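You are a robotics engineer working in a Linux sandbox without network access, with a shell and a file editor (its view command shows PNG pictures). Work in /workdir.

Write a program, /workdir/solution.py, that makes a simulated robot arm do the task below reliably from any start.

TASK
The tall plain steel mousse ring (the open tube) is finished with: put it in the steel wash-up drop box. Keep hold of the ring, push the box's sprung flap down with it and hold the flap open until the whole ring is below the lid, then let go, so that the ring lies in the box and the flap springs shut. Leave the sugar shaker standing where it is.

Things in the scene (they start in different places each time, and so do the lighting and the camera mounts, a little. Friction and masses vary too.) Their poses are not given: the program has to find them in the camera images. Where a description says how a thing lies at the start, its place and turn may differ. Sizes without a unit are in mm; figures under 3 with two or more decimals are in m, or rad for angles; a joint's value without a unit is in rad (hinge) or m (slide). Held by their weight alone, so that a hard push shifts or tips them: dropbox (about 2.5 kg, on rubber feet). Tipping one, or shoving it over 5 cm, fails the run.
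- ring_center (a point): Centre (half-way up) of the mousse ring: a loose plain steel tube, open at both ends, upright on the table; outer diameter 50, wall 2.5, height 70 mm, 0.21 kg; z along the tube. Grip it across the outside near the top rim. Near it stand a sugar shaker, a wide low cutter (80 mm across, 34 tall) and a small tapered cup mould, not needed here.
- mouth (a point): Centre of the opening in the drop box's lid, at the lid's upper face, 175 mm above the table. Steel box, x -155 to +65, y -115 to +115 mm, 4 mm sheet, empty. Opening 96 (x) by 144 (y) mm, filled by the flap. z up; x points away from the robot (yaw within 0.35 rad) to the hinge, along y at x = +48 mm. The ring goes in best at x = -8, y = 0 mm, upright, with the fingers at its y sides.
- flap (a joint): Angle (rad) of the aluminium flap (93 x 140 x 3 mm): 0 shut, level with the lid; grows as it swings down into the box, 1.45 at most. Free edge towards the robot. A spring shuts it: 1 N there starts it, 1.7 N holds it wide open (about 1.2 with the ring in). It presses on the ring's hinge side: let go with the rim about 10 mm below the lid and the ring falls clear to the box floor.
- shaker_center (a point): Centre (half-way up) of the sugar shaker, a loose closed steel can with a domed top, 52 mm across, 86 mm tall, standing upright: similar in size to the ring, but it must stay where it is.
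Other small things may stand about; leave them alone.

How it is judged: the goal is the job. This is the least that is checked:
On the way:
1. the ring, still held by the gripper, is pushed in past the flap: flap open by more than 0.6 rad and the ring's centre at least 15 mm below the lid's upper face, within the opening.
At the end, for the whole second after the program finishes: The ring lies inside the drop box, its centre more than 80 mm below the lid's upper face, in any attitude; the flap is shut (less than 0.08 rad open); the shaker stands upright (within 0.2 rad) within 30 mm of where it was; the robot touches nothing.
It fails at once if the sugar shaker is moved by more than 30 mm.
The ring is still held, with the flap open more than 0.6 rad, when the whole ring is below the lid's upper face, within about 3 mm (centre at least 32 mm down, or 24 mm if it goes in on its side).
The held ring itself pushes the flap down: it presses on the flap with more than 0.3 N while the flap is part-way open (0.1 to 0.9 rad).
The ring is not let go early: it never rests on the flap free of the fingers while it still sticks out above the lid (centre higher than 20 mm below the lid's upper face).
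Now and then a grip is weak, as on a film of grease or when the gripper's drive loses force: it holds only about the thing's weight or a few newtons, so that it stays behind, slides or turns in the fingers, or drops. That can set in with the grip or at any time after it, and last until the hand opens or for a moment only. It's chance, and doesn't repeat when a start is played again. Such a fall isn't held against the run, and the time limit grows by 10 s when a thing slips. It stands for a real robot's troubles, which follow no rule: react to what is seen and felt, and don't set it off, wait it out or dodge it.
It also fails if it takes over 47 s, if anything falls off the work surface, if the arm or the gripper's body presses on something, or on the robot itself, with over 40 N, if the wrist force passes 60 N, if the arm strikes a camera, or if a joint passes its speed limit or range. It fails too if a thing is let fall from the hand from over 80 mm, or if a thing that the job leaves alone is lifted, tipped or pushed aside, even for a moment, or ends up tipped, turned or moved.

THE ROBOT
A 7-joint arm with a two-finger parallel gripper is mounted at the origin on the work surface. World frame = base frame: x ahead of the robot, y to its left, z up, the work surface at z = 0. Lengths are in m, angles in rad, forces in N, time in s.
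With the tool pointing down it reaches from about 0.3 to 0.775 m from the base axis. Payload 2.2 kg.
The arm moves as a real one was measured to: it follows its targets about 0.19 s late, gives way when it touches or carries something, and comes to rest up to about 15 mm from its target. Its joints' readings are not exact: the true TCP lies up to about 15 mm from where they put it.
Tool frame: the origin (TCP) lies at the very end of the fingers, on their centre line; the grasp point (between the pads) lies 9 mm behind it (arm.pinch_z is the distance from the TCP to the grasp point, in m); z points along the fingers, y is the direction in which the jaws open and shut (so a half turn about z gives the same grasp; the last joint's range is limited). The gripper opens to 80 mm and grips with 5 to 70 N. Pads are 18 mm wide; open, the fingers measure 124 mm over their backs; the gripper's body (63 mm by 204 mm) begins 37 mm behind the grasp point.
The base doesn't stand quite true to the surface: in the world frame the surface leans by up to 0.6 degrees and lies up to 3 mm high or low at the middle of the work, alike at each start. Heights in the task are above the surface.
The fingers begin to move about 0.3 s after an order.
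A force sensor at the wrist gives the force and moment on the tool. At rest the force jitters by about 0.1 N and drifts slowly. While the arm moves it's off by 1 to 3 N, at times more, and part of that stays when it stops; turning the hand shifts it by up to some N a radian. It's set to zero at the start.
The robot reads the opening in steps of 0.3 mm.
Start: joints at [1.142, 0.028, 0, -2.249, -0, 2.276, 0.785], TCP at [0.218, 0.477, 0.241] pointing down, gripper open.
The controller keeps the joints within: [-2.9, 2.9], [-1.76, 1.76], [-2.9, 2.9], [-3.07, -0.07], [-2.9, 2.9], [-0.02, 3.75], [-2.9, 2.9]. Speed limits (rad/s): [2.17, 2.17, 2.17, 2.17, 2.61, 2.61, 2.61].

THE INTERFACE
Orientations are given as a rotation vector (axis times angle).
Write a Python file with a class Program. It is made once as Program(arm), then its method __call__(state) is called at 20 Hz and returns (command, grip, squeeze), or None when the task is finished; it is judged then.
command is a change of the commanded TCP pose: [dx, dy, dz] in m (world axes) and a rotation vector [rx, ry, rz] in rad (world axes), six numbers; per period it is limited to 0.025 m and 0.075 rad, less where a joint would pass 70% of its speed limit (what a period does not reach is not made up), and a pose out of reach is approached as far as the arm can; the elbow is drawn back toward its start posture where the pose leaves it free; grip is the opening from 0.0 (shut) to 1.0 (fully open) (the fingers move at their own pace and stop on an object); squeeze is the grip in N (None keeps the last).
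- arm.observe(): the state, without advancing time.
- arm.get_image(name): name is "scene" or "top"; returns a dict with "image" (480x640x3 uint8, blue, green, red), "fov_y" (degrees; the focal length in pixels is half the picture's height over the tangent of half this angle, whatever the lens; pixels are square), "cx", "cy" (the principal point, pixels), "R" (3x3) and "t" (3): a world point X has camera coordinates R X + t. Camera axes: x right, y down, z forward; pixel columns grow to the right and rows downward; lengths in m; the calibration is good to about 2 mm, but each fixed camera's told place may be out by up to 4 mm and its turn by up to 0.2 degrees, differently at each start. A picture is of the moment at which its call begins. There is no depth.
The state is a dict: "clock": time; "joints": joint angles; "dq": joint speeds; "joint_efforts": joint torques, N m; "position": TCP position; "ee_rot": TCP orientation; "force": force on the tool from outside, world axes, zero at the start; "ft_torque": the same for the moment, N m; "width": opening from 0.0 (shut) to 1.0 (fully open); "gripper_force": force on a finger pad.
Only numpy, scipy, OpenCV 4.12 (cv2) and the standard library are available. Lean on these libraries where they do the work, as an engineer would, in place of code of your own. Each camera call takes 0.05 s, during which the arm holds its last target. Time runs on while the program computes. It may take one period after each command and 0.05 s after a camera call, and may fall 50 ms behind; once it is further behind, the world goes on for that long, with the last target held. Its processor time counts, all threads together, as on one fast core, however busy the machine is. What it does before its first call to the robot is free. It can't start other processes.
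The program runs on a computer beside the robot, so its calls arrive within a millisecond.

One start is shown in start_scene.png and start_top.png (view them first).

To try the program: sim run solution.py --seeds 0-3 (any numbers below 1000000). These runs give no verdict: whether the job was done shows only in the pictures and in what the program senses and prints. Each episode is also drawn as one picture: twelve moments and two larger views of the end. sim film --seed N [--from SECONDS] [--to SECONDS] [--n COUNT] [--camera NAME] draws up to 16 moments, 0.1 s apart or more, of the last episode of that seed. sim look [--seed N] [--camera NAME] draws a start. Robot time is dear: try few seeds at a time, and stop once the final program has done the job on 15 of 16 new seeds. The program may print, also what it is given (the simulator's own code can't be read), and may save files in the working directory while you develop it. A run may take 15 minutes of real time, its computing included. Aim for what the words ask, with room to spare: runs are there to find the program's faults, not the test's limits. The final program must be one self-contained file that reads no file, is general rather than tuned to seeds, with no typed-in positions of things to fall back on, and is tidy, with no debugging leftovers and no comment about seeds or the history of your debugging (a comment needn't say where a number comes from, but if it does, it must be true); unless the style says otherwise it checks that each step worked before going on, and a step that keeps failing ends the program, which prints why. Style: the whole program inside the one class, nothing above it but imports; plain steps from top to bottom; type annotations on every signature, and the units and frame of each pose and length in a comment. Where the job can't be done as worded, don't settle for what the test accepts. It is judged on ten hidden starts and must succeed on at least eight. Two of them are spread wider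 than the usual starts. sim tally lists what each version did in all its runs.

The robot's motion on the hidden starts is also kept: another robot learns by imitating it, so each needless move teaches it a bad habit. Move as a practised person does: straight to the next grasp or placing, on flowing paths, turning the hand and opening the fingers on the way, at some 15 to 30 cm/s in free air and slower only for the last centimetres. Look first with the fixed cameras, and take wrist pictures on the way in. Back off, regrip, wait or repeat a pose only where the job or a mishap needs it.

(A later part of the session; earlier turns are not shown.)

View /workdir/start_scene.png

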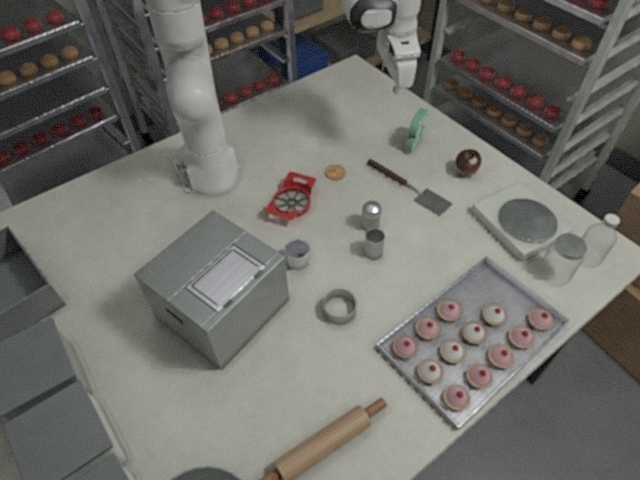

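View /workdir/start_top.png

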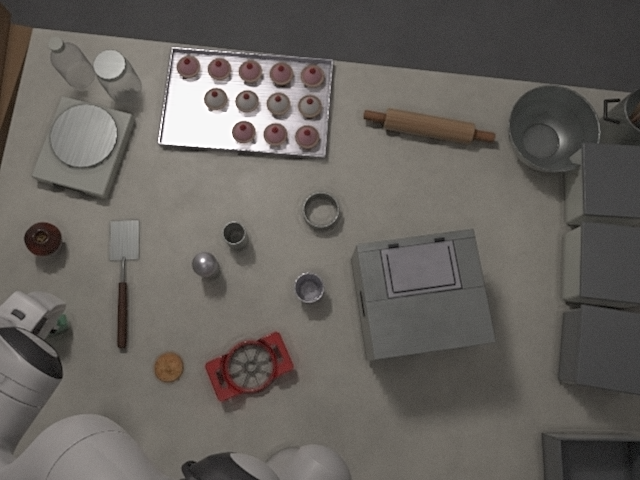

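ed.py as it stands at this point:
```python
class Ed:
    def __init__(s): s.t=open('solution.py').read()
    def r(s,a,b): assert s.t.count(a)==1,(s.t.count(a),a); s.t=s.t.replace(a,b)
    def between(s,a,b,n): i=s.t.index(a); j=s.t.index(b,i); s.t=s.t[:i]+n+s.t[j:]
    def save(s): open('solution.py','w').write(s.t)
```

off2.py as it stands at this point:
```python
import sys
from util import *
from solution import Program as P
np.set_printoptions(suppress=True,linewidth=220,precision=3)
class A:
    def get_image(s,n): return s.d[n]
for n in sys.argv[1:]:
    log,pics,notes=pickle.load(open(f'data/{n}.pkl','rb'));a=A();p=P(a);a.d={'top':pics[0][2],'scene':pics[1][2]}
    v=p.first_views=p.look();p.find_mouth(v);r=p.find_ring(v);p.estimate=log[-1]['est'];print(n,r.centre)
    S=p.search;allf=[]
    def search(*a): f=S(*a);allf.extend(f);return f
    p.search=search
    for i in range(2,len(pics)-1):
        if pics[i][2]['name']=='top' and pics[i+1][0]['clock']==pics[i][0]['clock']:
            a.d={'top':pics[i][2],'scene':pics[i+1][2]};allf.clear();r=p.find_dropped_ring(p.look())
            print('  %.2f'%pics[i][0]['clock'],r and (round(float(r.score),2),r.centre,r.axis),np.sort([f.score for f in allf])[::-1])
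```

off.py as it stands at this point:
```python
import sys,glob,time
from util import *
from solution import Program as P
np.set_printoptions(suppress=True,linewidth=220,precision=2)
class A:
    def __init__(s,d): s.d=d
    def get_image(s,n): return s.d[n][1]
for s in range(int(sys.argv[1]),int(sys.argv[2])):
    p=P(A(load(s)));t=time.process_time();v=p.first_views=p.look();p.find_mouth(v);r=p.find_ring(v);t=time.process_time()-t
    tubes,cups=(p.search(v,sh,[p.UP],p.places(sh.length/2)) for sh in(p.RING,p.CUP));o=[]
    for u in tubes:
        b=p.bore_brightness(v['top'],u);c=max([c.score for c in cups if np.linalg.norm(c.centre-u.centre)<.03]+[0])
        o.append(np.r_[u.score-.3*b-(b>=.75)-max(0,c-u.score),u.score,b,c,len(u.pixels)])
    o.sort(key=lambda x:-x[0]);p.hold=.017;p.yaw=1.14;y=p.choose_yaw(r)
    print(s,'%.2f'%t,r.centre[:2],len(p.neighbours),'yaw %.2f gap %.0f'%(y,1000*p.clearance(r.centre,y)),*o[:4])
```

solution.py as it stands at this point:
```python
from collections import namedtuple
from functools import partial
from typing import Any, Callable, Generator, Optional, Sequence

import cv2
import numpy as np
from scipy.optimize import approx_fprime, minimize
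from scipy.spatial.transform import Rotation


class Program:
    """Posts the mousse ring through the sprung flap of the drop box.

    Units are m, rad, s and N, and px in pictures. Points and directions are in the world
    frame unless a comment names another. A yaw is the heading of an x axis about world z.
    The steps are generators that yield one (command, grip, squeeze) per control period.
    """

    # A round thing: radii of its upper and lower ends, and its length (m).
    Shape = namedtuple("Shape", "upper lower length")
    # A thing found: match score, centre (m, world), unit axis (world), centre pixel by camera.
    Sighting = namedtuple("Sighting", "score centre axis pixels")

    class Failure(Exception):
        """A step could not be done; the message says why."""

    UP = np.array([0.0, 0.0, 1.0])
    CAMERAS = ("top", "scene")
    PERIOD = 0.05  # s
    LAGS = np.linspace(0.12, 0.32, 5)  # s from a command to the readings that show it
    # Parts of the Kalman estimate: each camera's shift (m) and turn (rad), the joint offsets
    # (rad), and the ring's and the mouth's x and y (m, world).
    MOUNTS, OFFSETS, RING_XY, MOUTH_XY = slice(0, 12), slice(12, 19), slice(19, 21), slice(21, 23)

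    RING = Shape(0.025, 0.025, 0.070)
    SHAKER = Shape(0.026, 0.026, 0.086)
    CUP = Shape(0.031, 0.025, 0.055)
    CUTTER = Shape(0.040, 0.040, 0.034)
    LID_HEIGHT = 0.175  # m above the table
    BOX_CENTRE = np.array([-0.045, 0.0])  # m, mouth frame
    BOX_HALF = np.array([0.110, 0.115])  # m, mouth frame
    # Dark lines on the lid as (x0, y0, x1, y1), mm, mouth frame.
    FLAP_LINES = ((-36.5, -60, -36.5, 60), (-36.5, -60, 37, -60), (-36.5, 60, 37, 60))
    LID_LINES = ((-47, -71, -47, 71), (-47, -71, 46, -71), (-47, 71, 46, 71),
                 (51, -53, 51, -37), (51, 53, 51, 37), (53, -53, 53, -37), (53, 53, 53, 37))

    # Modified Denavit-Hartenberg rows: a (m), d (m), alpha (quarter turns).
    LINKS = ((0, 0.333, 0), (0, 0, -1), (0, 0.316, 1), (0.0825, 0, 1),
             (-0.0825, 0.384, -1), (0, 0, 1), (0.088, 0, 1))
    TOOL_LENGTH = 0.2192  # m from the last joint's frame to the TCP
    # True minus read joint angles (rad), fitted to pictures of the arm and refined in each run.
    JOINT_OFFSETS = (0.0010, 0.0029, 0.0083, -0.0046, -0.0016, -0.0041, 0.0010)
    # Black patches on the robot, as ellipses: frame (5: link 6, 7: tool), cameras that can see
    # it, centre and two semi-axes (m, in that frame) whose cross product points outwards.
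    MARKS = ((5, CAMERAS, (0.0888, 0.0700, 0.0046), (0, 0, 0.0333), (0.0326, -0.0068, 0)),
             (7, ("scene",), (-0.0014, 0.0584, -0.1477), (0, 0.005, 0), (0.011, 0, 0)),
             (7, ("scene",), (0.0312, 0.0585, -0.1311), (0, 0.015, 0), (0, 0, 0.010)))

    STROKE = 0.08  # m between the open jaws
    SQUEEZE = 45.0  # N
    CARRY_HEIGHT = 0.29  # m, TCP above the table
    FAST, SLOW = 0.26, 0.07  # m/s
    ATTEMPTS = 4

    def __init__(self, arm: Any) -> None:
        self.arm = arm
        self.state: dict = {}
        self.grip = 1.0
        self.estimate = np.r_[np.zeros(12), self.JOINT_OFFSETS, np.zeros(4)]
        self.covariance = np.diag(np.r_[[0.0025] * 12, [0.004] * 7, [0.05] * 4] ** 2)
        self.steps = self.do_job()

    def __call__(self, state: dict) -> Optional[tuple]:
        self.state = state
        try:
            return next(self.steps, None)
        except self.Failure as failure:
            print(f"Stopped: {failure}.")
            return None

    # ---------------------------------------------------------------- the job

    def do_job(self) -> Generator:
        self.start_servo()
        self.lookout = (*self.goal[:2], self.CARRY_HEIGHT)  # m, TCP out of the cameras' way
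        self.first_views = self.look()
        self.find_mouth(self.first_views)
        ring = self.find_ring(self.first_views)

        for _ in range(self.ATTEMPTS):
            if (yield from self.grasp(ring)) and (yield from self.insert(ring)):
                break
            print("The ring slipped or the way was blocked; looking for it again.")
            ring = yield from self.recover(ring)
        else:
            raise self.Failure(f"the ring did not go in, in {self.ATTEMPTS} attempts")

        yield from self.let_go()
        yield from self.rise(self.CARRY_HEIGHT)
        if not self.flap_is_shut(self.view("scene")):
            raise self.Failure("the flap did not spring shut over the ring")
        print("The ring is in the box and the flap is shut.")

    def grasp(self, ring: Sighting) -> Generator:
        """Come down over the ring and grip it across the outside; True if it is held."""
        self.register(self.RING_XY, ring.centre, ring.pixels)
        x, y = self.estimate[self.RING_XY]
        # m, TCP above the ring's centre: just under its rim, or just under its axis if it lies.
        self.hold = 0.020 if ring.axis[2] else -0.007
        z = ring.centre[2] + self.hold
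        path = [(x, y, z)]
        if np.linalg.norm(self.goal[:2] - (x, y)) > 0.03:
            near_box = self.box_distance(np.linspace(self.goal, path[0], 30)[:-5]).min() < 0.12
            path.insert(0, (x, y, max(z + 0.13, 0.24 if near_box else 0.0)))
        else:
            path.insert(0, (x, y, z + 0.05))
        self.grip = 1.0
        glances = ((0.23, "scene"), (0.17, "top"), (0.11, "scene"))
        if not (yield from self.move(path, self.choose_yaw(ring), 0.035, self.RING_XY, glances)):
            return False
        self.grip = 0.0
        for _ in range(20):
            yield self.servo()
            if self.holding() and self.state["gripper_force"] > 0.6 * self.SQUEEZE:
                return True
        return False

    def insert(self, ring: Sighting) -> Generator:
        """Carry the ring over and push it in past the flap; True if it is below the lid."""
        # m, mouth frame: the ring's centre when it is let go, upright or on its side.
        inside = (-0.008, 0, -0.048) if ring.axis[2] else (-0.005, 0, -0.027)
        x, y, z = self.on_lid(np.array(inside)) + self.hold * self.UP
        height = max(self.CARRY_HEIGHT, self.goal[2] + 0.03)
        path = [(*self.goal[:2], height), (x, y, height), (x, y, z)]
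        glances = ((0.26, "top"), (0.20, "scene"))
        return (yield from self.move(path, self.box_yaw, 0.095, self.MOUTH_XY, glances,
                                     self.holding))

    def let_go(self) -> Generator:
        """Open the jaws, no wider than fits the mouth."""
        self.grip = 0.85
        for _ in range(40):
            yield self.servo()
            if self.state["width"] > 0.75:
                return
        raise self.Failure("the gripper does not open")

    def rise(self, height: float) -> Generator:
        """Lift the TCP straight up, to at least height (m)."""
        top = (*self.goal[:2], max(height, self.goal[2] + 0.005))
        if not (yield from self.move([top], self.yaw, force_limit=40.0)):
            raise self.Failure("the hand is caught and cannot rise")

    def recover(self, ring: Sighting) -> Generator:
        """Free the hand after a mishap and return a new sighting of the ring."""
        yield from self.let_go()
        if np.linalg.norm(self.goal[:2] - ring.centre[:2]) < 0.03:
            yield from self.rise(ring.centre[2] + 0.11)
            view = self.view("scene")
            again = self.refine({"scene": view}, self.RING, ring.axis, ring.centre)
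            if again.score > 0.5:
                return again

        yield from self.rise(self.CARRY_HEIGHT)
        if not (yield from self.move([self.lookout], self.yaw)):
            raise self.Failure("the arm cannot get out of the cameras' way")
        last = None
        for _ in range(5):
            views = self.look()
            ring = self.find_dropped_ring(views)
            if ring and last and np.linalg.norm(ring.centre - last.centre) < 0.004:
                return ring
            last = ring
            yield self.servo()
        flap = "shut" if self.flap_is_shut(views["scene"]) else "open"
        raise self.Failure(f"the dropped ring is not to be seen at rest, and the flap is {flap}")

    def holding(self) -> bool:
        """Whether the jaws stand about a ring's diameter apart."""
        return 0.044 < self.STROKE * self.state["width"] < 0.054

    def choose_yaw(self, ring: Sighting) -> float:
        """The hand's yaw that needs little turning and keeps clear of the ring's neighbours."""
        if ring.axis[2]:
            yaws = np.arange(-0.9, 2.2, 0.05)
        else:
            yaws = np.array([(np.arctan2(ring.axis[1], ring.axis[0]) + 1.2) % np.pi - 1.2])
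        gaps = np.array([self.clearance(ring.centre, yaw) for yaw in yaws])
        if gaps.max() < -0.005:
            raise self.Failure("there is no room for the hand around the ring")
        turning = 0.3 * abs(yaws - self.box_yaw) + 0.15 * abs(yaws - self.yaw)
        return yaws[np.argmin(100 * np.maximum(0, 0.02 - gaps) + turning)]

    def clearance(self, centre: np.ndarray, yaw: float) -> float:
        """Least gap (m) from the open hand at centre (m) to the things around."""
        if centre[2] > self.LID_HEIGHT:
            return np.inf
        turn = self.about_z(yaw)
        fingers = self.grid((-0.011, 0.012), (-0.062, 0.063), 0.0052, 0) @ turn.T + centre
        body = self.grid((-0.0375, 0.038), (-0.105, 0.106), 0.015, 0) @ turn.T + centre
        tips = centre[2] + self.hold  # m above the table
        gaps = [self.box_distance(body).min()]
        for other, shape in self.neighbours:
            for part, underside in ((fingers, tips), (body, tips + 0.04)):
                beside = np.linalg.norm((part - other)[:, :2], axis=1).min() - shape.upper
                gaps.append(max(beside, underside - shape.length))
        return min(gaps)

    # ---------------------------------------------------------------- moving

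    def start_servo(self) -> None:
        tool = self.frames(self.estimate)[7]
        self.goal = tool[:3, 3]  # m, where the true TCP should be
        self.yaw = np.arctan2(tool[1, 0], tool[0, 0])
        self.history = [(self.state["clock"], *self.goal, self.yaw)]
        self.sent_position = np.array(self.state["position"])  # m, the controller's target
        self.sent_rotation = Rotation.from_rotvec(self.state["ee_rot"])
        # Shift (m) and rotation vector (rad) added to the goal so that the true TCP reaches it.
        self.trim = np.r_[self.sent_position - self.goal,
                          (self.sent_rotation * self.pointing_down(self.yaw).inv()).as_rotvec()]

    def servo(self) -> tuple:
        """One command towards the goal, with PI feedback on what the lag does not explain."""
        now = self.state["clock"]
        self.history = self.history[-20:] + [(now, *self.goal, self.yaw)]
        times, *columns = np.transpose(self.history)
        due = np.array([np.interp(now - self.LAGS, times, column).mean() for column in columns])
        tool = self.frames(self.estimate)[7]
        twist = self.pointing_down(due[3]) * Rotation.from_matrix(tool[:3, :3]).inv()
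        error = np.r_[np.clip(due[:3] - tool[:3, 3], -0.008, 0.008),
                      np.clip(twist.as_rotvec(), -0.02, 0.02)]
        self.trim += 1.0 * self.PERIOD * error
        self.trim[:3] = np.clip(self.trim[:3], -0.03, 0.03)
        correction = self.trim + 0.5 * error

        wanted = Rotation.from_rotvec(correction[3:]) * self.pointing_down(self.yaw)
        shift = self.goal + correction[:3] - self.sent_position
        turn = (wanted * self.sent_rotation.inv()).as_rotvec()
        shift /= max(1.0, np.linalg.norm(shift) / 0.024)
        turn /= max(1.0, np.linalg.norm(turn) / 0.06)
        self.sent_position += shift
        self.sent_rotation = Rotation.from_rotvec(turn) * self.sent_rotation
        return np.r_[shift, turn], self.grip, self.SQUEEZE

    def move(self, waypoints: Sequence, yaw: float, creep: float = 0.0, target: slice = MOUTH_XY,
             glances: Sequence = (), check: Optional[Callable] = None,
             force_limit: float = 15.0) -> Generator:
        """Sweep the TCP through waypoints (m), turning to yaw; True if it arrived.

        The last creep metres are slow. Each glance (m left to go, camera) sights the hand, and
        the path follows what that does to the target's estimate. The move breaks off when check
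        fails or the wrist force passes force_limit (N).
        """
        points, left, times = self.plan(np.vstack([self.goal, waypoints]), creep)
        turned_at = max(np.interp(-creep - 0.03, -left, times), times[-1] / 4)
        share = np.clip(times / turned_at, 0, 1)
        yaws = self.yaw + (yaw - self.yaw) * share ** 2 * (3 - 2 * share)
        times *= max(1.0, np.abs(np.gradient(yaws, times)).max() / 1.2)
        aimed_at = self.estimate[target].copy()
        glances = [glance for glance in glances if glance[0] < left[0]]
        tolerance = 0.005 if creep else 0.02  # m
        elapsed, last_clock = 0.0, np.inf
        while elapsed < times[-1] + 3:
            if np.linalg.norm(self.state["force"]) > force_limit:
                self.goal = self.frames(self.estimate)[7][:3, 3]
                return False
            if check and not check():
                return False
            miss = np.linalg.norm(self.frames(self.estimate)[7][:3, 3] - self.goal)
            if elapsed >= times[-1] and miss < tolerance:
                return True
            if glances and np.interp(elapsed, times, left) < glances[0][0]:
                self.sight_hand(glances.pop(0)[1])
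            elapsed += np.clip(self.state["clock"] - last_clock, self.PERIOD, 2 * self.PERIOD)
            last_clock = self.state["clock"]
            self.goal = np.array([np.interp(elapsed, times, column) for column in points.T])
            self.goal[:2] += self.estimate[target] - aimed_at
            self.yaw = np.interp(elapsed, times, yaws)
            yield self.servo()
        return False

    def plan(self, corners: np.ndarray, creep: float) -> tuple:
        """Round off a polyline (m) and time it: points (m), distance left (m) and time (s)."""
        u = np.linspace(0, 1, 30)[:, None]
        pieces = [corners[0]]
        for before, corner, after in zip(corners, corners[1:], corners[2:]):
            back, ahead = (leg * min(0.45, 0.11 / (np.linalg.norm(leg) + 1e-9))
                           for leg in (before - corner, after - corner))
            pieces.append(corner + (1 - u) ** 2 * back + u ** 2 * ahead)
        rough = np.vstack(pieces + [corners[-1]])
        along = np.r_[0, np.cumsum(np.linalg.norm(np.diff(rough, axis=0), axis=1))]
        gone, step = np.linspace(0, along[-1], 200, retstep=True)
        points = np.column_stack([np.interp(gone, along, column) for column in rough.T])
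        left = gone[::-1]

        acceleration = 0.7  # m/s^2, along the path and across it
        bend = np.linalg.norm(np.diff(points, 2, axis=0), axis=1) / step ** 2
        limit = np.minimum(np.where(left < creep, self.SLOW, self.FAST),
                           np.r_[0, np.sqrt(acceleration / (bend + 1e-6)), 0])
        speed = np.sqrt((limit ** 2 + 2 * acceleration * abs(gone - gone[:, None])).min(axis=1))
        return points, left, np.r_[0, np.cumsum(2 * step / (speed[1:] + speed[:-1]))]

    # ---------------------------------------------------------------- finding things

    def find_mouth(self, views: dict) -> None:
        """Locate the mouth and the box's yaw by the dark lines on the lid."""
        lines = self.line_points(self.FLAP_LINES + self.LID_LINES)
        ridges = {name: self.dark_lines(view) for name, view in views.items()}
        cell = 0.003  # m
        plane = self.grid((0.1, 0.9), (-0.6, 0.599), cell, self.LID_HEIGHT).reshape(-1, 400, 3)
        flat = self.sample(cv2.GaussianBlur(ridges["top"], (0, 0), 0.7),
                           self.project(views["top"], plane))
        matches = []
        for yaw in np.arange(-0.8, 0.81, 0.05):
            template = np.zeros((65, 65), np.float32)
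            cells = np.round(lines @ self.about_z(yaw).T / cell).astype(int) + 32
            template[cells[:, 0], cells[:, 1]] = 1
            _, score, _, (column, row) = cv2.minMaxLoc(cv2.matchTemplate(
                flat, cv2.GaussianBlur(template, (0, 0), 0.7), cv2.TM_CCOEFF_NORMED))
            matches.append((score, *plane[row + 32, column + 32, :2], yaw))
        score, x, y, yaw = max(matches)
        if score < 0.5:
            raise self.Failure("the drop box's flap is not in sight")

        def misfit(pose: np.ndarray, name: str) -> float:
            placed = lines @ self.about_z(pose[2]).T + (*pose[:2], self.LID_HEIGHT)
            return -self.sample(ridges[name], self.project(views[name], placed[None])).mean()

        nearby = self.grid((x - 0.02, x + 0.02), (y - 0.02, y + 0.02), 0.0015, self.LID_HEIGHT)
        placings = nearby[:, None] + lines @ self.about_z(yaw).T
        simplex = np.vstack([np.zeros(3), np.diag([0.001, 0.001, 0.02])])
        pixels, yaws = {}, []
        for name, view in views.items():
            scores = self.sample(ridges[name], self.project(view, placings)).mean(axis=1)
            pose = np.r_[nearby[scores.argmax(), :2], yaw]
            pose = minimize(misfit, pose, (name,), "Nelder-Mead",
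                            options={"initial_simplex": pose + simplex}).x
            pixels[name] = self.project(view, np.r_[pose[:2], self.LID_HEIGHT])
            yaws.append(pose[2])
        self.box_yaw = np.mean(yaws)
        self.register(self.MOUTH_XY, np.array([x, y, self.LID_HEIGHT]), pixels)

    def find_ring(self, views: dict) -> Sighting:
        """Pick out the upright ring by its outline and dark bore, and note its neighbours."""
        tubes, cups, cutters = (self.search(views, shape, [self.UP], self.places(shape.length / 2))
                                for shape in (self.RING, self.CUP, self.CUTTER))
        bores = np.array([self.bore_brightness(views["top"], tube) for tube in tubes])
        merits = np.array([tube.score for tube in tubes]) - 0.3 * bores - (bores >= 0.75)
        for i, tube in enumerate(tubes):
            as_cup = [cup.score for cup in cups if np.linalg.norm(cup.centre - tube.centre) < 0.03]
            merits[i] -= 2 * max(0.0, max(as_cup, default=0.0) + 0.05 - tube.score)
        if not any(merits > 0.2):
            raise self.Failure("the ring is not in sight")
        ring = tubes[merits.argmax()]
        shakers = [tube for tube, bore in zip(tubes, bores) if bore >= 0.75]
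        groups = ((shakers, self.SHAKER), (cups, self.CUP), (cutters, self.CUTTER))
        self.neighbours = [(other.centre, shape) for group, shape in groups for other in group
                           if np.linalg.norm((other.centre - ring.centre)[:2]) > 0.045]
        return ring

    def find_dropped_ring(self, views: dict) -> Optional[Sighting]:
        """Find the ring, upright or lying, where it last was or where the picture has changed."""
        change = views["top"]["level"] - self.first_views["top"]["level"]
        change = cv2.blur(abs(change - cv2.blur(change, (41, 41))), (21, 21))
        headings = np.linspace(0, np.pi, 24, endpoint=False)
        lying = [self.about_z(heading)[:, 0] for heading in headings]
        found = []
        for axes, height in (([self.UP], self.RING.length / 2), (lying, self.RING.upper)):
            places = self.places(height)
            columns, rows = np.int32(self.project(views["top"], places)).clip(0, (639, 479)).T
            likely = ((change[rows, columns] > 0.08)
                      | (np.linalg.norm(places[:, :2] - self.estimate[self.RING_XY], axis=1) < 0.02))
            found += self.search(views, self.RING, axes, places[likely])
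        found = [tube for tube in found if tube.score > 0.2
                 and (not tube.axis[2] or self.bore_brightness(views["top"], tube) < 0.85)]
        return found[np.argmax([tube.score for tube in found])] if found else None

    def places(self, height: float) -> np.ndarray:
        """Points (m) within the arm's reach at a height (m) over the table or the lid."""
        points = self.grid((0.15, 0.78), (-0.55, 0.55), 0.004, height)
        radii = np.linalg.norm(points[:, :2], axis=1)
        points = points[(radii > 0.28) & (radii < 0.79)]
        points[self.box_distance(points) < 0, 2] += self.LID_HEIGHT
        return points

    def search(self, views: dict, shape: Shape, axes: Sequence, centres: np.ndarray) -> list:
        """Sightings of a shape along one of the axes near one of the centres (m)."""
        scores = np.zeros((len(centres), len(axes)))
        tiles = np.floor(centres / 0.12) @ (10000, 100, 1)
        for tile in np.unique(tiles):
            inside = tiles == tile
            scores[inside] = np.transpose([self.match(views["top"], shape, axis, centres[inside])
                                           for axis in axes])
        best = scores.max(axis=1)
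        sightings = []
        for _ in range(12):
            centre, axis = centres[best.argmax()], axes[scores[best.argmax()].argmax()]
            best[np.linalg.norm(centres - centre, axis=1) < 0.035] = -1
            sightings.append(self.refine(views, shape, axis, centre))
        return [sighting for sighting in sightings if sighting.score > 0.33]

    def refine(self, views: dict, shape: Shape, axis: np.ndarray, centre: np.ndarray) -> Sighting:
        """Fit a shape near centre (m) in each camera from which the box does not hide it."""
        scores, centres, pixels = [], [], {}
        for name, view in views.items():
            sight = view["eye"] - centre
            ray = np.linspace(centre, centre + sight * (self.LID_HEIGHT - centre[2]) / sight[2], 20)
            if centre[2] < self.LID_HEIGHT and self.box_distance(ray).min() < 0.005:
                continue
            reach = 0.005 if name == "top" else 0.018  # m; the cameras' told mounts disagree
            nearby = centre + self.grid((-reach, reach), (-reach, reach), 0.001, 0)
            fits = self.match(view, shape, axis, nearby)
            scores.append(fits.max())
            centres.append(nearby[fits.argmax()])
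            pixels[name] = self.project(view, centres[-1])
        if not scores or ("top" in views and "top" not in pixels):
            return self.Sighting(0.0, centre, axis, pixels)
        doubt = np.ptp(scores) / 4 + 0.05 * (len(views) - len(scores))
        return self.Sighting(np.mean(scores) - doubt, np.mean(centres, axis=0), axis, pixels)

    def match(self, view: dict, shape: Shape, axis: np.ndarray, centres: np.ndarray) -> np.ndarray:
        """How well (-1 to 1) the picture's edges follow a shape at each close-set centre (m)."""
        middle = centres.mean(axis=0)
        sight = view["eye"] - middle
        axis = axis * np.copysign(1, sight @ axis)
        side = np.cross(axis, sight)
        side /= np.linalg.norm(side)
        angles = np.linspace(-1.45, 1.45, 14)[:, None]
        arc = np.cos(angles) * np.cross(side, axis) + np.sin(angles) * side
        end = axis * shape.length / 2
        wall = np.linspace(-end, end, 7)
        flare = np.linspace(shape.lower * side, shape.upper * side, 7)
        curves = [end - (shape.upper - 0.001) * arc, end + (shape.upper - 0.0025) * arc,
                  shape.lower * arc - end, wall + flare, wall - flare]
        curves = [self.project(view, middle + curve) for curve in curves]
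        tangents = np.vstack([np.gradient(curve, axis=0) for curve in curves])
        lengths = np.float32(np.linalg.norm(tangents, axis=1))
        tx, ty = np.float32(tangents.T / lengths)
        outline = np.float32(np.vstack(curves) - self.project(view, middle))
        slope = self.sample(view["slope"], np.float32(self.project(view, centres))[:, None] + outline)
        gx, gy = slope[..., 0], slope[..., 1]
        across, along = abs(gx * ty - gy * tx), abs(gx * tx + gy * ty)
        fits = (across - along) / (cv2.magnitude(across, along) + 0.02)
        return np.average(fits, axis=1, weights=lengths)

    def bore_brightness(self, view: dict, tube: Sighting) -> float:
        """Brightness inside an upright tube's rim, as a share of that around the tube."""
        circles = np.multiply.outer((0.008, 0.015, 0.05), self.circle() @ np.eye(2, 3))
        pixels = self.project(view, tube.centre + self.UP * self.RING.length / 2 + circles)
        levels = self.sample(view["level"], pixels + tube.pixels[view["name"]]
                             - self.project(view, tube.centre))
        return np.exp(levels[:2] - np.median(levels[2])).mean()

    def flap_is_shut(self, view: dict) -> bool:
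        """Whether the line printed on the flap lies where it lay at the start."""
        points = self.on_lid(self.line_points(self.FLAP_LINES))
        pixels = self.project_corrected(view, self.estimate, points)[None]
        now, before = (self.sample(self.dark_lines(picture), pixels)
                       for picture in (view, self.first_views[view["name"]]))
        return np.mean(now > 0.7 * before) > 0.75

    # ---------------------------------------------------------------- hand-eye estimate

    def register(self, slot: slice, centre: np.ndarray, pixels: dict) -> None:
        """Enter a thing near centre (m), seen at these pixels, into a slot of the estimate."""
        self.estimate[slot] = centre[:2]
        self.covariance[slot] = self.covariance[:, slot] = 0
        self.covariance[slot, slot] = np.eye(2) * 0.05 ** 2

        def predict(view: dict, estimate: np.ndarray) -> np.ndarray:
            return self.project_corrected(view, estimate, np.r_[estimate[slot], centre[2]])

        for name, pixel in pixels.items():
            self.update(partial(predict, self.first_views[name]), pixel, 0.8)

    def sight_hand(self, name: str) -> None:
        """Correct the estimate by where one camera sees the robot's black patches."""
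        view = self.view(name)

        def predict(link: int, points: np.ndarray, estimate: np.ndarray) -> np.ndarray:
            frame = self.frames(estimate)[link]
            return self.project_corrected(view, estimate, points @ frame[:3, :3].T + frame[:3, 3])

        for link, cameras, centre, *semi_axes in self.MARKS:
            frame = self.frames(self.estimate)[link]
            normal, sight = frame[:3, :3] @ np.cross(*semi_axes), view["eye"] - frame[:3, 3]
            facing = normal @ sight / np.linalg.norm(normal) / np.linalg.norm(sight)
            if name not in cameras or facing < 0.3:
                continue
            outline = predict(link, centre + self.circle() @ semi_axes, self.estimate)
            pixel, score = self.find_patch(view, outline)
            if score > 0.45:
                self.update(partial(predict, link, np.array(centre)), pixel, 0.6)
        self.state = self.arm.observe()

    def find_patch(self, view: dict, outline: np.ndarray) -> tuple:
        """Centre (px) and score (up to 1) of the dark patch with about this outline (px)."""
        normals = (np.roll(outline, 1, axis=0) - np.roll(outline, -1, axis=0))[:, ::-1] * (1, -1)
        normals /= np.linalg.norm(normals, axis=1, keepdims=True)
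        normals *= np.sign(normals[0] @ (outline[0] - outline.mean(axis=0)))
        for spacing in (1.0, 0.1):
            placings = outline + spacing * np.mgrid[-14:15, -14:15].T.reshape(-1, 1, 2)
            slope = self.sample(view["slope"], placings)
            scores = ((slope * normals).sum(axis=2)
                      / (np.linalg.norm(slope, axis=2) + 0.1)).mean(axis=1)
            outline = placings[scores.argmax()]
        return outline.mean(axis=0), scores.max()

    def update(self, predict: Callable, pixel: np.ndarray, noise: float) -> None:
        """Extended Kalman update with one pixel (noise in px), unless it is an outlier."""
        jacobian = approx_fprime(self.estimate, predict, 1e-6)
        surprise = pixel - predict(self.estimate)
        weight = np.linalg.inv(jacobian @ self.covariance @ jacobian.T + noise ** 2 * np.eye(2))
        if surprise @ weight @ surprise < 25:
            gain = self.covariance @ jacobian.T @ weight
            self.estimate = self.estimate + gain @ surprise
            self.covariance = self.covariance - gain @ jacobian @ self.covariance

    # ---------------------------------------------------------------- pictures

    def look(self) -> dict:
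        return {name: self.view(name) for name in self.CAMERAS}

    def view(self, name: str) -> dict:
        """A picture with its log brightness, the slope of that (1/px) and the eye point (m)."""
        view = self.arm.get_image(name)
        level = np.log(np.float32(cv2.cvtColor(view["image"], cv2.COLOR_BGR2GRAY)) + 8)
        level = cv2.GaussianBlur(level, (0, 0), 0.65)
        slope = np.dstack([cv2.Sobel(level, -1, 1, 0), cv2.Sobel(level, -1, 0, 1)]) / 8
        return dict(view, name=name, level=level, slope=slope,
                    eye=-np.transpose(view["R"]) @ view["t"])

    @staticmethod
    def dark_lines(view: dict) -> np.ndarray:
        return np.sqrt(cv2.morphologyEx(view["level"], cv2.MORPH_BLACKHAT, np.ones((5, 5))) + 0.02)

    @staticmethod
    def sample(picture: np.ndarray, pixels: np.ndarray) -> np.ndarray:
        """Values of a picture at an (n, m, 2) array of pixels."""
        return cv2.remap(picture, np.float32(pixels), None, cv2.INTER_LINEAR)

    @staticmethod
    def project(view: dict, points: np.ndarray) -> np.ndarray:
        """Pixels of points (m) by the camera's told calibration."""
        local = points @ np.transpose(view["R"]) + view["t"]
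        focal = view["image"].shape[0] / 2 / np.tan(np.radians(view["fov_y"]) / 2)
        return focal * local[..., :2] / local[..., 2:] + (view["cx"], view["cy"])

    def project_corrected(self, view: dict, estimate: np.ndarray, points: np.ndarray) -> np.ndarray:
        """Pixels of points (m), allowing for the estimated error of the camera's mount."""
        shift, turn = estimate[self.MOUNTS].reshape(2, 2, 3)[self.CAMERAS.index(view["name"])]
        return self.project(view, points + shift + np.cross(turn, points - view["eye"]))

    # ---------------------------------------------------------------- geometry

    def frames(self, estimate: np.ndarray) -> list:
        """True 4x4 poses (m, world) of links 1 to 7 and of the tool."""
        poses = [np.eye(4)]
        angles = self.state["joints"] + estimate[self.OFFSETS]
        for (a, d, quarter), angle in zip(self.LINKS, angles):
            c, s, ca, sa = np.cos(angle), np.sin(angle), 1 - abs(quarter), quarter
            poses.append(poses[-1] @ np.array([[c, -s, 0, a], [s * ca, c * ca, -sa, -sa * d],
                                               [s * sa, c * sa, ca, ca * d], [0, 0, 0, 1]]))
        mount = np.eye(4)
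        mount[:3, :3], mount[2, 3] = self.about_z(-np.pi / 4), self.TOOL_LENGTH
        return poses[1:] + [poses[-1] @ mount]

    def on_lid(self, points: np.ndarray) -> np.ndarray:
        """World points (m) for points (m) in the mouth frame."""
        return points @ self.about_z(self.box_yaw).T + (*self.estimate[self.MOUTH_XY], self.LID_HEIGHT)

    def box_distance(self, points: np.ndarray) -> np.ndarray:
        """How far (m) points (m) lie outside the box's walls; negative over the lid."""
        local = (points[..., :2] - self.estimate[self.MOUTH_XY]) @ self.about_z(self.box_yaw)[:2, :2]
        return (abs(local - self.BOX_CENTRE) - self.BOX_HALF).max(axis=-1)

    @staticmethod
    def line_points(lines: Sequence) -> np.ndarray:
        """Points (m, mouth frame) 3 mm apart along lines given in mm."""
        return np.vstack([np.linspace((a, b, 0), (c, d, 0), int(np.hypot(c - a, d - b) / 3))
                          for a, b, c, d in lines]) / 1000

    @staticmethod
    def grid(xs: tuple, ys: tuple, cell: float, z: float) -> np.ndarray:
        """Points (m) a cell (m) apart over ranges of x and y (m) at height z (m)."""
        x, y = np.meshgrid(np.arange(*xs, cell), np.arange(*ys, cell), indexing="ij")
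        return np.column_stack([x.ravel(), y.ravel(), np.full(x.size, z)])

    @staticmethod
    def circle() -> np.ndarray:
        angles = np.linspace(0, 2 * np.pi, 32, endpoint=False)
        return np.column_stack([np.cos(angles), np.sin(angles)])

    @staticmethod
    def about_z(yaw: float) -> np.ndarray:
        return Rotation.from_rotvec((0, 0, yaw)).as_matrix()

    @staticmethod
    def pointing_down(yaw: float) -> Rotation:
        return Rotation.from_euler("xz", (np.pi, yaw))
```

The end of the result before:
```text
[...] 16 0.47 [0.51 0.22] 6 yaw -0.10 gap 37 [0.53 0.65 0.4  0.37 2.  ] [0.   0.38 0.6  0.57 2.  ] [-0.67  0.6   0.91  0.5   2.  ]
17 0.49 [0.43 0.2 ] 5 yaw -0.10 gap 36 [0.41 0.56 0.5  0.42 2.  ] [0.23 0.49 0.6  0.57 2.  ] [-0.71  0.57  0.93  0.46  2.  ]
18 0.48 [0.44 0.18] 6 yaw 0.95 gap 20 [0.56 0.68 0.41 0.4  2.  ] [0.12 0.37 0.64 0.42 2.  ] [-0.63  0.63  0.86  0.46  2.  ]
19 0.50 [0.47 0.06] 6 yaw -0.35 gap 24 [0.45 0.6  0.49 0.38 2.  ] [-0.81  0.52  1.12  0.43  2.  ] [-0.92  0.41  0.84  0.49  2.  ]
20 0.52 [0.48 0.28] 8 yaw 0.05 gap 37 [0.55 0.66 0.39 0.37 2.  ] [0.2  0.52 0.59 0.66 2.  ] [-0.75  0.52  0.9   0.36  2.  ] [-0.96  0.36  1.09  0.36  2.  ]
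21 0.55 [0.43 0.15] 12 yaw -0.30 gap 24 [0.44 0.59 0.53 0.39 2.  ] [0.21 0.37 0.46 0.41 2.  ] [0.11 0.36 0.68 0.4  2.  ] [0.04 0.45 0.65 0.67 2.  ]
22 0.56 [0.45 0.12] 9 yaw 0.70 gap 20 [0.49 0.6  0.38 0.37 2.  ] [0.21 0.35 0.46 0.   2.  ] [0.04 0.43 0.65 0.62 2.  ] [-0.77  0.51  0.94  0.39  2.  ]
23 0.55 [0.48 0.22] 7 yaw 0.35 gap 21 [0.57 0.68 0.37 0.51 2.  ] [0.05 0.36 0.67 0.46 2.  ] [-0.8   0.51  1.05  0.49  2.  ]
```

```bash
cd /workdir; python3 - <<'E'
from ed import *
e=Ed()
e.between('    def refine','    def match','''    def refine(self, views: dict, shape: Shape, axis: np.ndarray, centre: np.ndarray) -> Sighting:
        """Fit a shape near centre (m) so that the cameras which see it agree to a few mm."""
        seeing = [view for view in views.values() if not self.hidden_by_box(view, centre)]
        if not seeing:
            return self.Sighting(0.0, centre, axis, {})
        nearby = centre + self.grid((-0.018, 0.0185), (-0.018, 0.0185), 0.001, 0)
        placed = [self.as_told(view, self.estimate, nearby) for view in seeing]
        fits = np.array([self.match(view, shape, axis, points)
                         for view, points in zip(seeing, placed)])
        joint = maximum_filter(fits.reshape(-1, 37, 37), (1, 7, 7)).sum(axis=0)
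        fits[:, abs(nearby - nearby[joint.argmax()]).max(axis=1) > 0.0035] = -1
        scores, best = fits.max(axis=1), fits.argmax(axis=1)
        pixels = {view["name"]: self.project(view, points[i])
                  for view, points, i in zip(seeing, placed, best)}
        doubt = np.ptp(scores) / 4 + 0.05 * (len(views) - len(seeing))
        return self.Sighting(scores.mean() - doubt, nearby[best].mean(axis=0), axis, pixels)

    def hidden_by_box(self, view: dict, point: np.ndarray) -> bool:
        """Whether the box stands between the camera and a point (m)."""
        sight = view["eye"] - point
        ray = np.linspace(point, point + sight * (self.LID_HEIGHT - point[2]) / sight[2], 20)
        return point[2] < self.LID_HEIGHT and self.box_distance(ray).min() < 0.005

''')
e.r('from scipy.optimize','from scipy.ndimage import maximum_filter\nfrom scipy.optimize')
e.between('        pixels = self.project(view, tube.centre +','        return np.exp(levels','''        rim = tube.centre + self.UP * self.RING.length / 2
        pixels = self.project_corrected(view, self.estimate, rim + circles)
        levels = self.sample(view["level"], pixels)
''')
e.between('    def project_corrected','    # -----','''    def as_told(self, view: dict, estimate: np.ndarray, points: np.ndarray) -> np.ndarray:
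        """Where the camera's told calibration places true points (m), by the estimate."""
        shift, turn = estimate[self.MOUNTS].reshape(2, 2, 3)[self.CAMERAS.index(view["name"])]
        return points + shift + np.cross(turn, points - view["eye"])

    def project_corrected(self, view: dict, estimate: np.ndarray, points: np.ndarray) -> np.ndarray:
        """Pixels of true points (m), allowing for the estimated error of the camera's mount."""
        return self.project(view, self.as_told(view, estimate, points))

''')
e.r('for _ in range(12):','for _ in range(10):')
e.r('sighting.score > 0.33]','sighting.score > 0.31]')
e.r('''        found = [tube for tube in found if tube.score > 0.2
                 and (not tube.axis[2] or self.bore_brightness(views["top"], tube) < 0.85)]''','''        found = [tube for tube in found
                 if not tube.axis[2] or self.bore_brightness(views["top"], tube) < 0.85]''')
e.between('        groups = (','        return ring\n','''        groups = ((shakers, self.SHAKER, 0.33), (cups, self.CUP, 0.4), (cutters, self.CUTTER, 0.4))
        self.neighbours = [(other.centre, shape) for group, shape, least in groups
                           for other in group if other.score > least
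                           and np.linalg.norm((other.centre - ring.centre)[:2]) > 0.045]
''')
e.r('merits > 0.2','merits > 0.25')
e.r('''        return (yield from self.move(path, self.box_yaw, 0.095, self.MOUTH_XY, glances,
                                     self.holding))
''','''        yield from self.move(path, self.box_yaw, 0.095, self.MOUTH_XY, glances, self.holding)
        miss = self.tool()[:3, 3] - (x, y, z)
        return np.linalg.norm(miss[:2]) < 0.03 and miss[2] < 0.008
''')
e.between('''        yield from self.let_go()
        if np.linalg.norm(self.goal[:2] - ring''','        last = None','''        if self.holding() and self.goal[2] > ring.centre[2] + self.hold + 0.01:
            yield from self.put_back(ring)
        yield from self.let_go()
        if np.linalg.norm(self.goal[:2] - ring.centre[:2]) < 0.03:
            yield from self.rise(ring.centre[2] + 0.11)
            again = self.refine({"scene": self.view("scene")}, self.RING, ring.axis, ring.centre)
            if again.score > 0.48:
                return again

        if not (yield from self.move([(*self.goal[:2], self.CARRY_HEIGHT), self.lookout], self.yaw)):
            raise self.Failure("the arm cannot get out of the cameras' way")
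''')
e.r('''        top = (*self.goal[:2], max(height, self.goal[2] + 0.005))
        if not (yield from self.move([top], self.yaw, force_limit=40.0)):
            raise self.Failure("the hand is caught and cannot rise")
''','''        if self.goal[2] > height - 0.005:
            return
        if not (yield from self.move([(*self.goal[:2], height)], self.yaw, force_limit=40.0)):
            raise self.Failure("the hand is caught and cannot rise")

    def put_back(self, ring: Sighting) -> Generator:
        """Lower the held ring to where it was picked up."""
        yield from self.rise(self.CARRY_HEIGHT)
        spot = ring.centre + self.hold * self.UP
        yield from self.move([(*spot[:2], self.goal[2]), spot], self.choose_yaw(ring), 0.04)
        if self.holding() and np.linalg.norm(self.goal - spot) > 0.04:
            raise self.Failure("the ring can be neither pushed in nor set down")
''')
e.t=e.t.replace('self.frames(self.estimate)[7]','self.tool()')
e.r('''    def on_lid(''','''    def tool(self) -> np.ndarray:
        """The tool's true 4x4 pose (m, world), as now estimated."""
        return self.frames(self.estimate)[7]

    def on_lid(''')
e.r('''        flap = "shut" if self.flap_is_shut(views["scene"]) else "open"''','''        flap = "shut" if self.flap_is_shut(views["scene"]) else "open or covered"''')
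e.save()
E
python3 off2.py A8 A9 B10 B11 C0 C1; python3 off.py 0 24
```

```text
A8 [0.421 0.267 0.035]
  7.46 (0.44, array([0.418, 0.338, 0.025]), array([0., 1., 0.])) [0.443]
  7.72 (0.43, array([0.42 , 0.337, 0.025]), array([0., 1., 0.])) [0.43]
  7.99 (0.44, array([0.418, 0.338, 0.025]), array([0., 1., 0.])) [0.439]
  8.24 (0.45, array([0.419, 0.338, 0.025]), array([0., 1., 0.])) [0.452]
  8.49 (0.44, array([0.422, 0.337, 0.025]), array([0., 1., 0.])) [0.436]
A9 [0.428 0.137 0.035]
  8.21 (0.5, array([0.452, 0.228, 0.025]), array([0.131, 0.991, 0.   ])) [0.499 0.328]
  8.48 (0.49, array([0.452, 0.228, 0.025]), array([0.131, 0.991, 0.   ])) [0.493 0.329]
B10 [0.416 0.278 0.035]
  8.39 None []
  8.62 None []
  8.87 None []
  9.12 None []
  9.39 None []
B11 [0.359 0.262 0.035]
  8.45 (0.44, array([0.438, 0.236, 0.025]), array([0.131, 0.991, 0.   ])) [0.436]
  8.69 (0.38, array([0.436, 0.237, 0.025]), array([0.131, 0.991, 0.   ])) [0.383]
  8.94 (0.4, array([0.437, 0.236, 0.025]), array([0.131, 0.991, 0.   ])) [0.396]
  9.21 (0.42, array([0.437, 0.237, 0.025]), array([0.131, 0.991, 0.   ])) [0.417 0.342]
  9.48 (0.39, array([0.437, 0.237, 0.025]), array([0.131, 0.991, 0.   ])) [0.389]
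C0 [0.459 0.167 0.035]
  11.69 (0.39, array([ 0.619, -0.29 ,  0.2  ]), array([-0.793,  0.609,  0.   ])) [0.387 0.335]
  11.99 (0.39, array([ 0.619, -0.29 ,  0.2  ]), array([-0.793,  0.609,  0.   ])) [0.391 0.336]
  12.27 (0.39, array([ 0.617, -0.292,  0.2  ]), array([-0.793,  0.609,  0.   ])) [0.389 0.329]
  12.55 (0.38, array([ 0.618, -0.29 ,  0.2  ]), array([-0.793,  0.609,  0.   ])) [0.38  0.341]
  12.86 (0.39, array([ 0.618, -0.291,  0.2  ]), array([-0.793,  0.609,  0.   ])) [0.385 0.337]
C1 [0.461 0.161 0.035]
  10.69 None []
  11.03 None []
  11.37 None []
  11.68 None []
  12.02 None []
0 0.58 [0.46 0.17] 5 yaw -0.35 gap 37 [0.47 0.6  0.46 0.4  2.  ] [0.29 0.52 0.68 0.55 2.  ] [-0.73  0.58  1.02  0.43  2.  ]
1 0.55 [0.46 0.16] 3 yaw 1.00 gap 23 [0.49 0.64 0.51 0.43 2.  ] [0.14 0.44 0.58 0.57 2.  ] [-0.83  0.44  0.91  0.39  2.  ]
2 0.55 [0.63 0.02] 3 yaw -0.25 gap 58 [0.56 0.68 0.38 0.36 2.  ] [0.2  0.51 0.47 0.68 2.  ] [-0.72  0.55  0.92  0.36  2.  ]
3 0.50 [0.39 0.29] 3 yaw 0.05 gap 79 [0.52 0.65 0.41 0.35 2.  ] [0.17 0.47 0.49 0.62 2.  ] [-0.74  0.55  0.94  0.    2.  ]
4 0.45 [ 0.61 -0.02] 3 yaw 0.50 gap 21 [0.56 0.68 0.41 0.4  2.  ] [-0.    0.33  0.73  0.44  2.  ] [-0.88  0.43  1.02  0.38  2.  ]
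5 0.44 [0.59 0.24] 5 yaw -0.15 gap 35 [0.53 0.63 0.33 0.4  2.  ] [0.17 0.46 0.66 0.56 2.  ] [-0.66  0.63  0.95  0.47  2.  ] [-1.    0.32  1.02  0.33  2.  ]
6 0.45 [0.56 0.14] 3 yaw 0.55 gap 21 [0.44 0.62 0.59 0.41 2.  ] [0.11 0.42 0.66 0.53 2.  ] [-0.76  0.51  0.92  0.39  2.  ] [-1.01  0.31  1.08  0.    2.  ]
7 0.51 [ 0.51 -0.01] 3 yaw 0.95 gap 21 [0.52 0.62 0.35 0.39 2.  ] [0.12 0.32 0.68 0.31 2.  ] [0.06 0.41 0.5  0.62 2.  ] [-0.78  0.51  0.96  0.38  2.  ]
8 0.56 [0.42 0.27] 3 yaw 0.20 gap 52 [0.54 0.65 0.38 0.42 2.  ] [-1.03  0.32  0.79  0.43  2.  ] [-1.03  0.36  1.3   0.36  1.  ]
9 0.55 [0.43 0.14] 6 yaw -0.50 gap 21 [0.47 0.6  0.43 0.4  2.  ] [0.19 0.49 0.57 0.62 2.  ] [-0.74  0.59  1.08  0.44  2.  ]
10 0.54 [0.42 0.28] 4 yaw -0.25 gap 67 [0.4  0.58 0.62 0.36 2.  ] [0.16 0.46 0.65 0.56 2.  ] [-0.77  0.56  1.09  0.49  2.  ]
11 0.53 [0.36 0.26] 4 yaw -0.30 gap 74 [0.41 0.56 0.47 0.31 2.  ] [0.02 0.43 0.55 0.66 2.  ] [-0.72  0.56  0.94  0.44  2.  ]
12 0.54 [0.57 0.33] 3 yaw 0.20 gap 22 [0.52 0.64 0.4  0.39 2.  ] [0.06 0.37 0.61 0.5  2.  ] [-0.88  0.49  1.22  0.38  2.  ]
13 0.54 [ 0.62 -0.  ] 3 yaw 0.15 gap 24 [0.46 0.6  0.49 0.36 2.  ] [0.17 0.48 0.67 0.58 2.  ] [-0.81  0.52  1.09  0.4   2.  ]
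14 0.52 [0.41 0.3 ] 3 yaw 0.25 gap 115 [0.62 0.72 0.36 0.45 2.  ] [0.09 0.43 0.43 0.64 2.  ] [-0.78  0.53  1.    0.    2.  ]
15 0.51 [ 0.54 -0.05] 5 yaw -0.30 gap 34 [0.43 0.56 0.46 0.41 2.  ] [-0.01  0.36  0.57  0.56  2.  ] [-0.71  0.56  0.91  0.47  2.  ]
16 0.53 [0.51 0.22] 4 yaw -0.10 gap 37 [0.53 0.65 0.41 0.37 2.  ] [-0.01  0.37  0.58  0.57  2.  ] [-0.67  0.6   0.9   0.49  2.  ]
17 0.55 [0.43 0.2 ] 4 yaw -0.10 gap 35 [0.4  0.55 0.5  0.42 2.  ] [0.03 0.4  0.66 0.56 2.  ] [-0.71  0.57  0.93  0.46  2.  ] [-1.01  0.31  0.99  0.34  2.  ]
18 0.57 [0.44 0.18] 4 yaw 1.00 gap 24 [0.56 0.68 0.41 0.4  2.  ] [0.06 0.35 0.63 0.44 2.  ] [-0.64  0.62  0.88  0.46  2.  ]
19 0.57 [0.47 0.06] 5 yaw -0.35 gap 24 [0.45 0.6  0.49 0.38 2.  ] [-0.81  0.52  1.12  0.44  2.  ] [-0.92  0.4   0.83  0.47  2.  ]
20 0.59 [0.48 0.28] 4 yaw 0.05 gap 43 [0.55 0.67 0.39 0.36 2.  ] [0.15 0.49 0.57 0.66 2.  ] [-0.76  0.53  0.94  0.35  2.  ] [-0.92  0.34  0.86  0.34  2.  ]
21 0.58 [0.43 0.15] 4 yaw -0.30 gap 24 [0.44 0.6  0.53 0.37 2.  ] [0.04 0.45 0.67 0.66 2.  ] [-0.68  0.58  0.87  0.43  2.  ]
22 0.57 [0.45 0.12] 3 yaw 0.55 gap 20 [0.5  0.61 0.37 0.36 2.  ] [0.07 0.42 0.51 0.63 2.  ] [-0.77  0.51  0.94  0.    2.  ]
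23 0.55 [0.48 0.22] 4 yaw -0.25 gap 30 [0.58 0.69 0.36 0.51 2.  ] [0.07 0.36 0.63 0.46 2.  ] [-0.79  0.52  1.04  0.49  2.  ]
```

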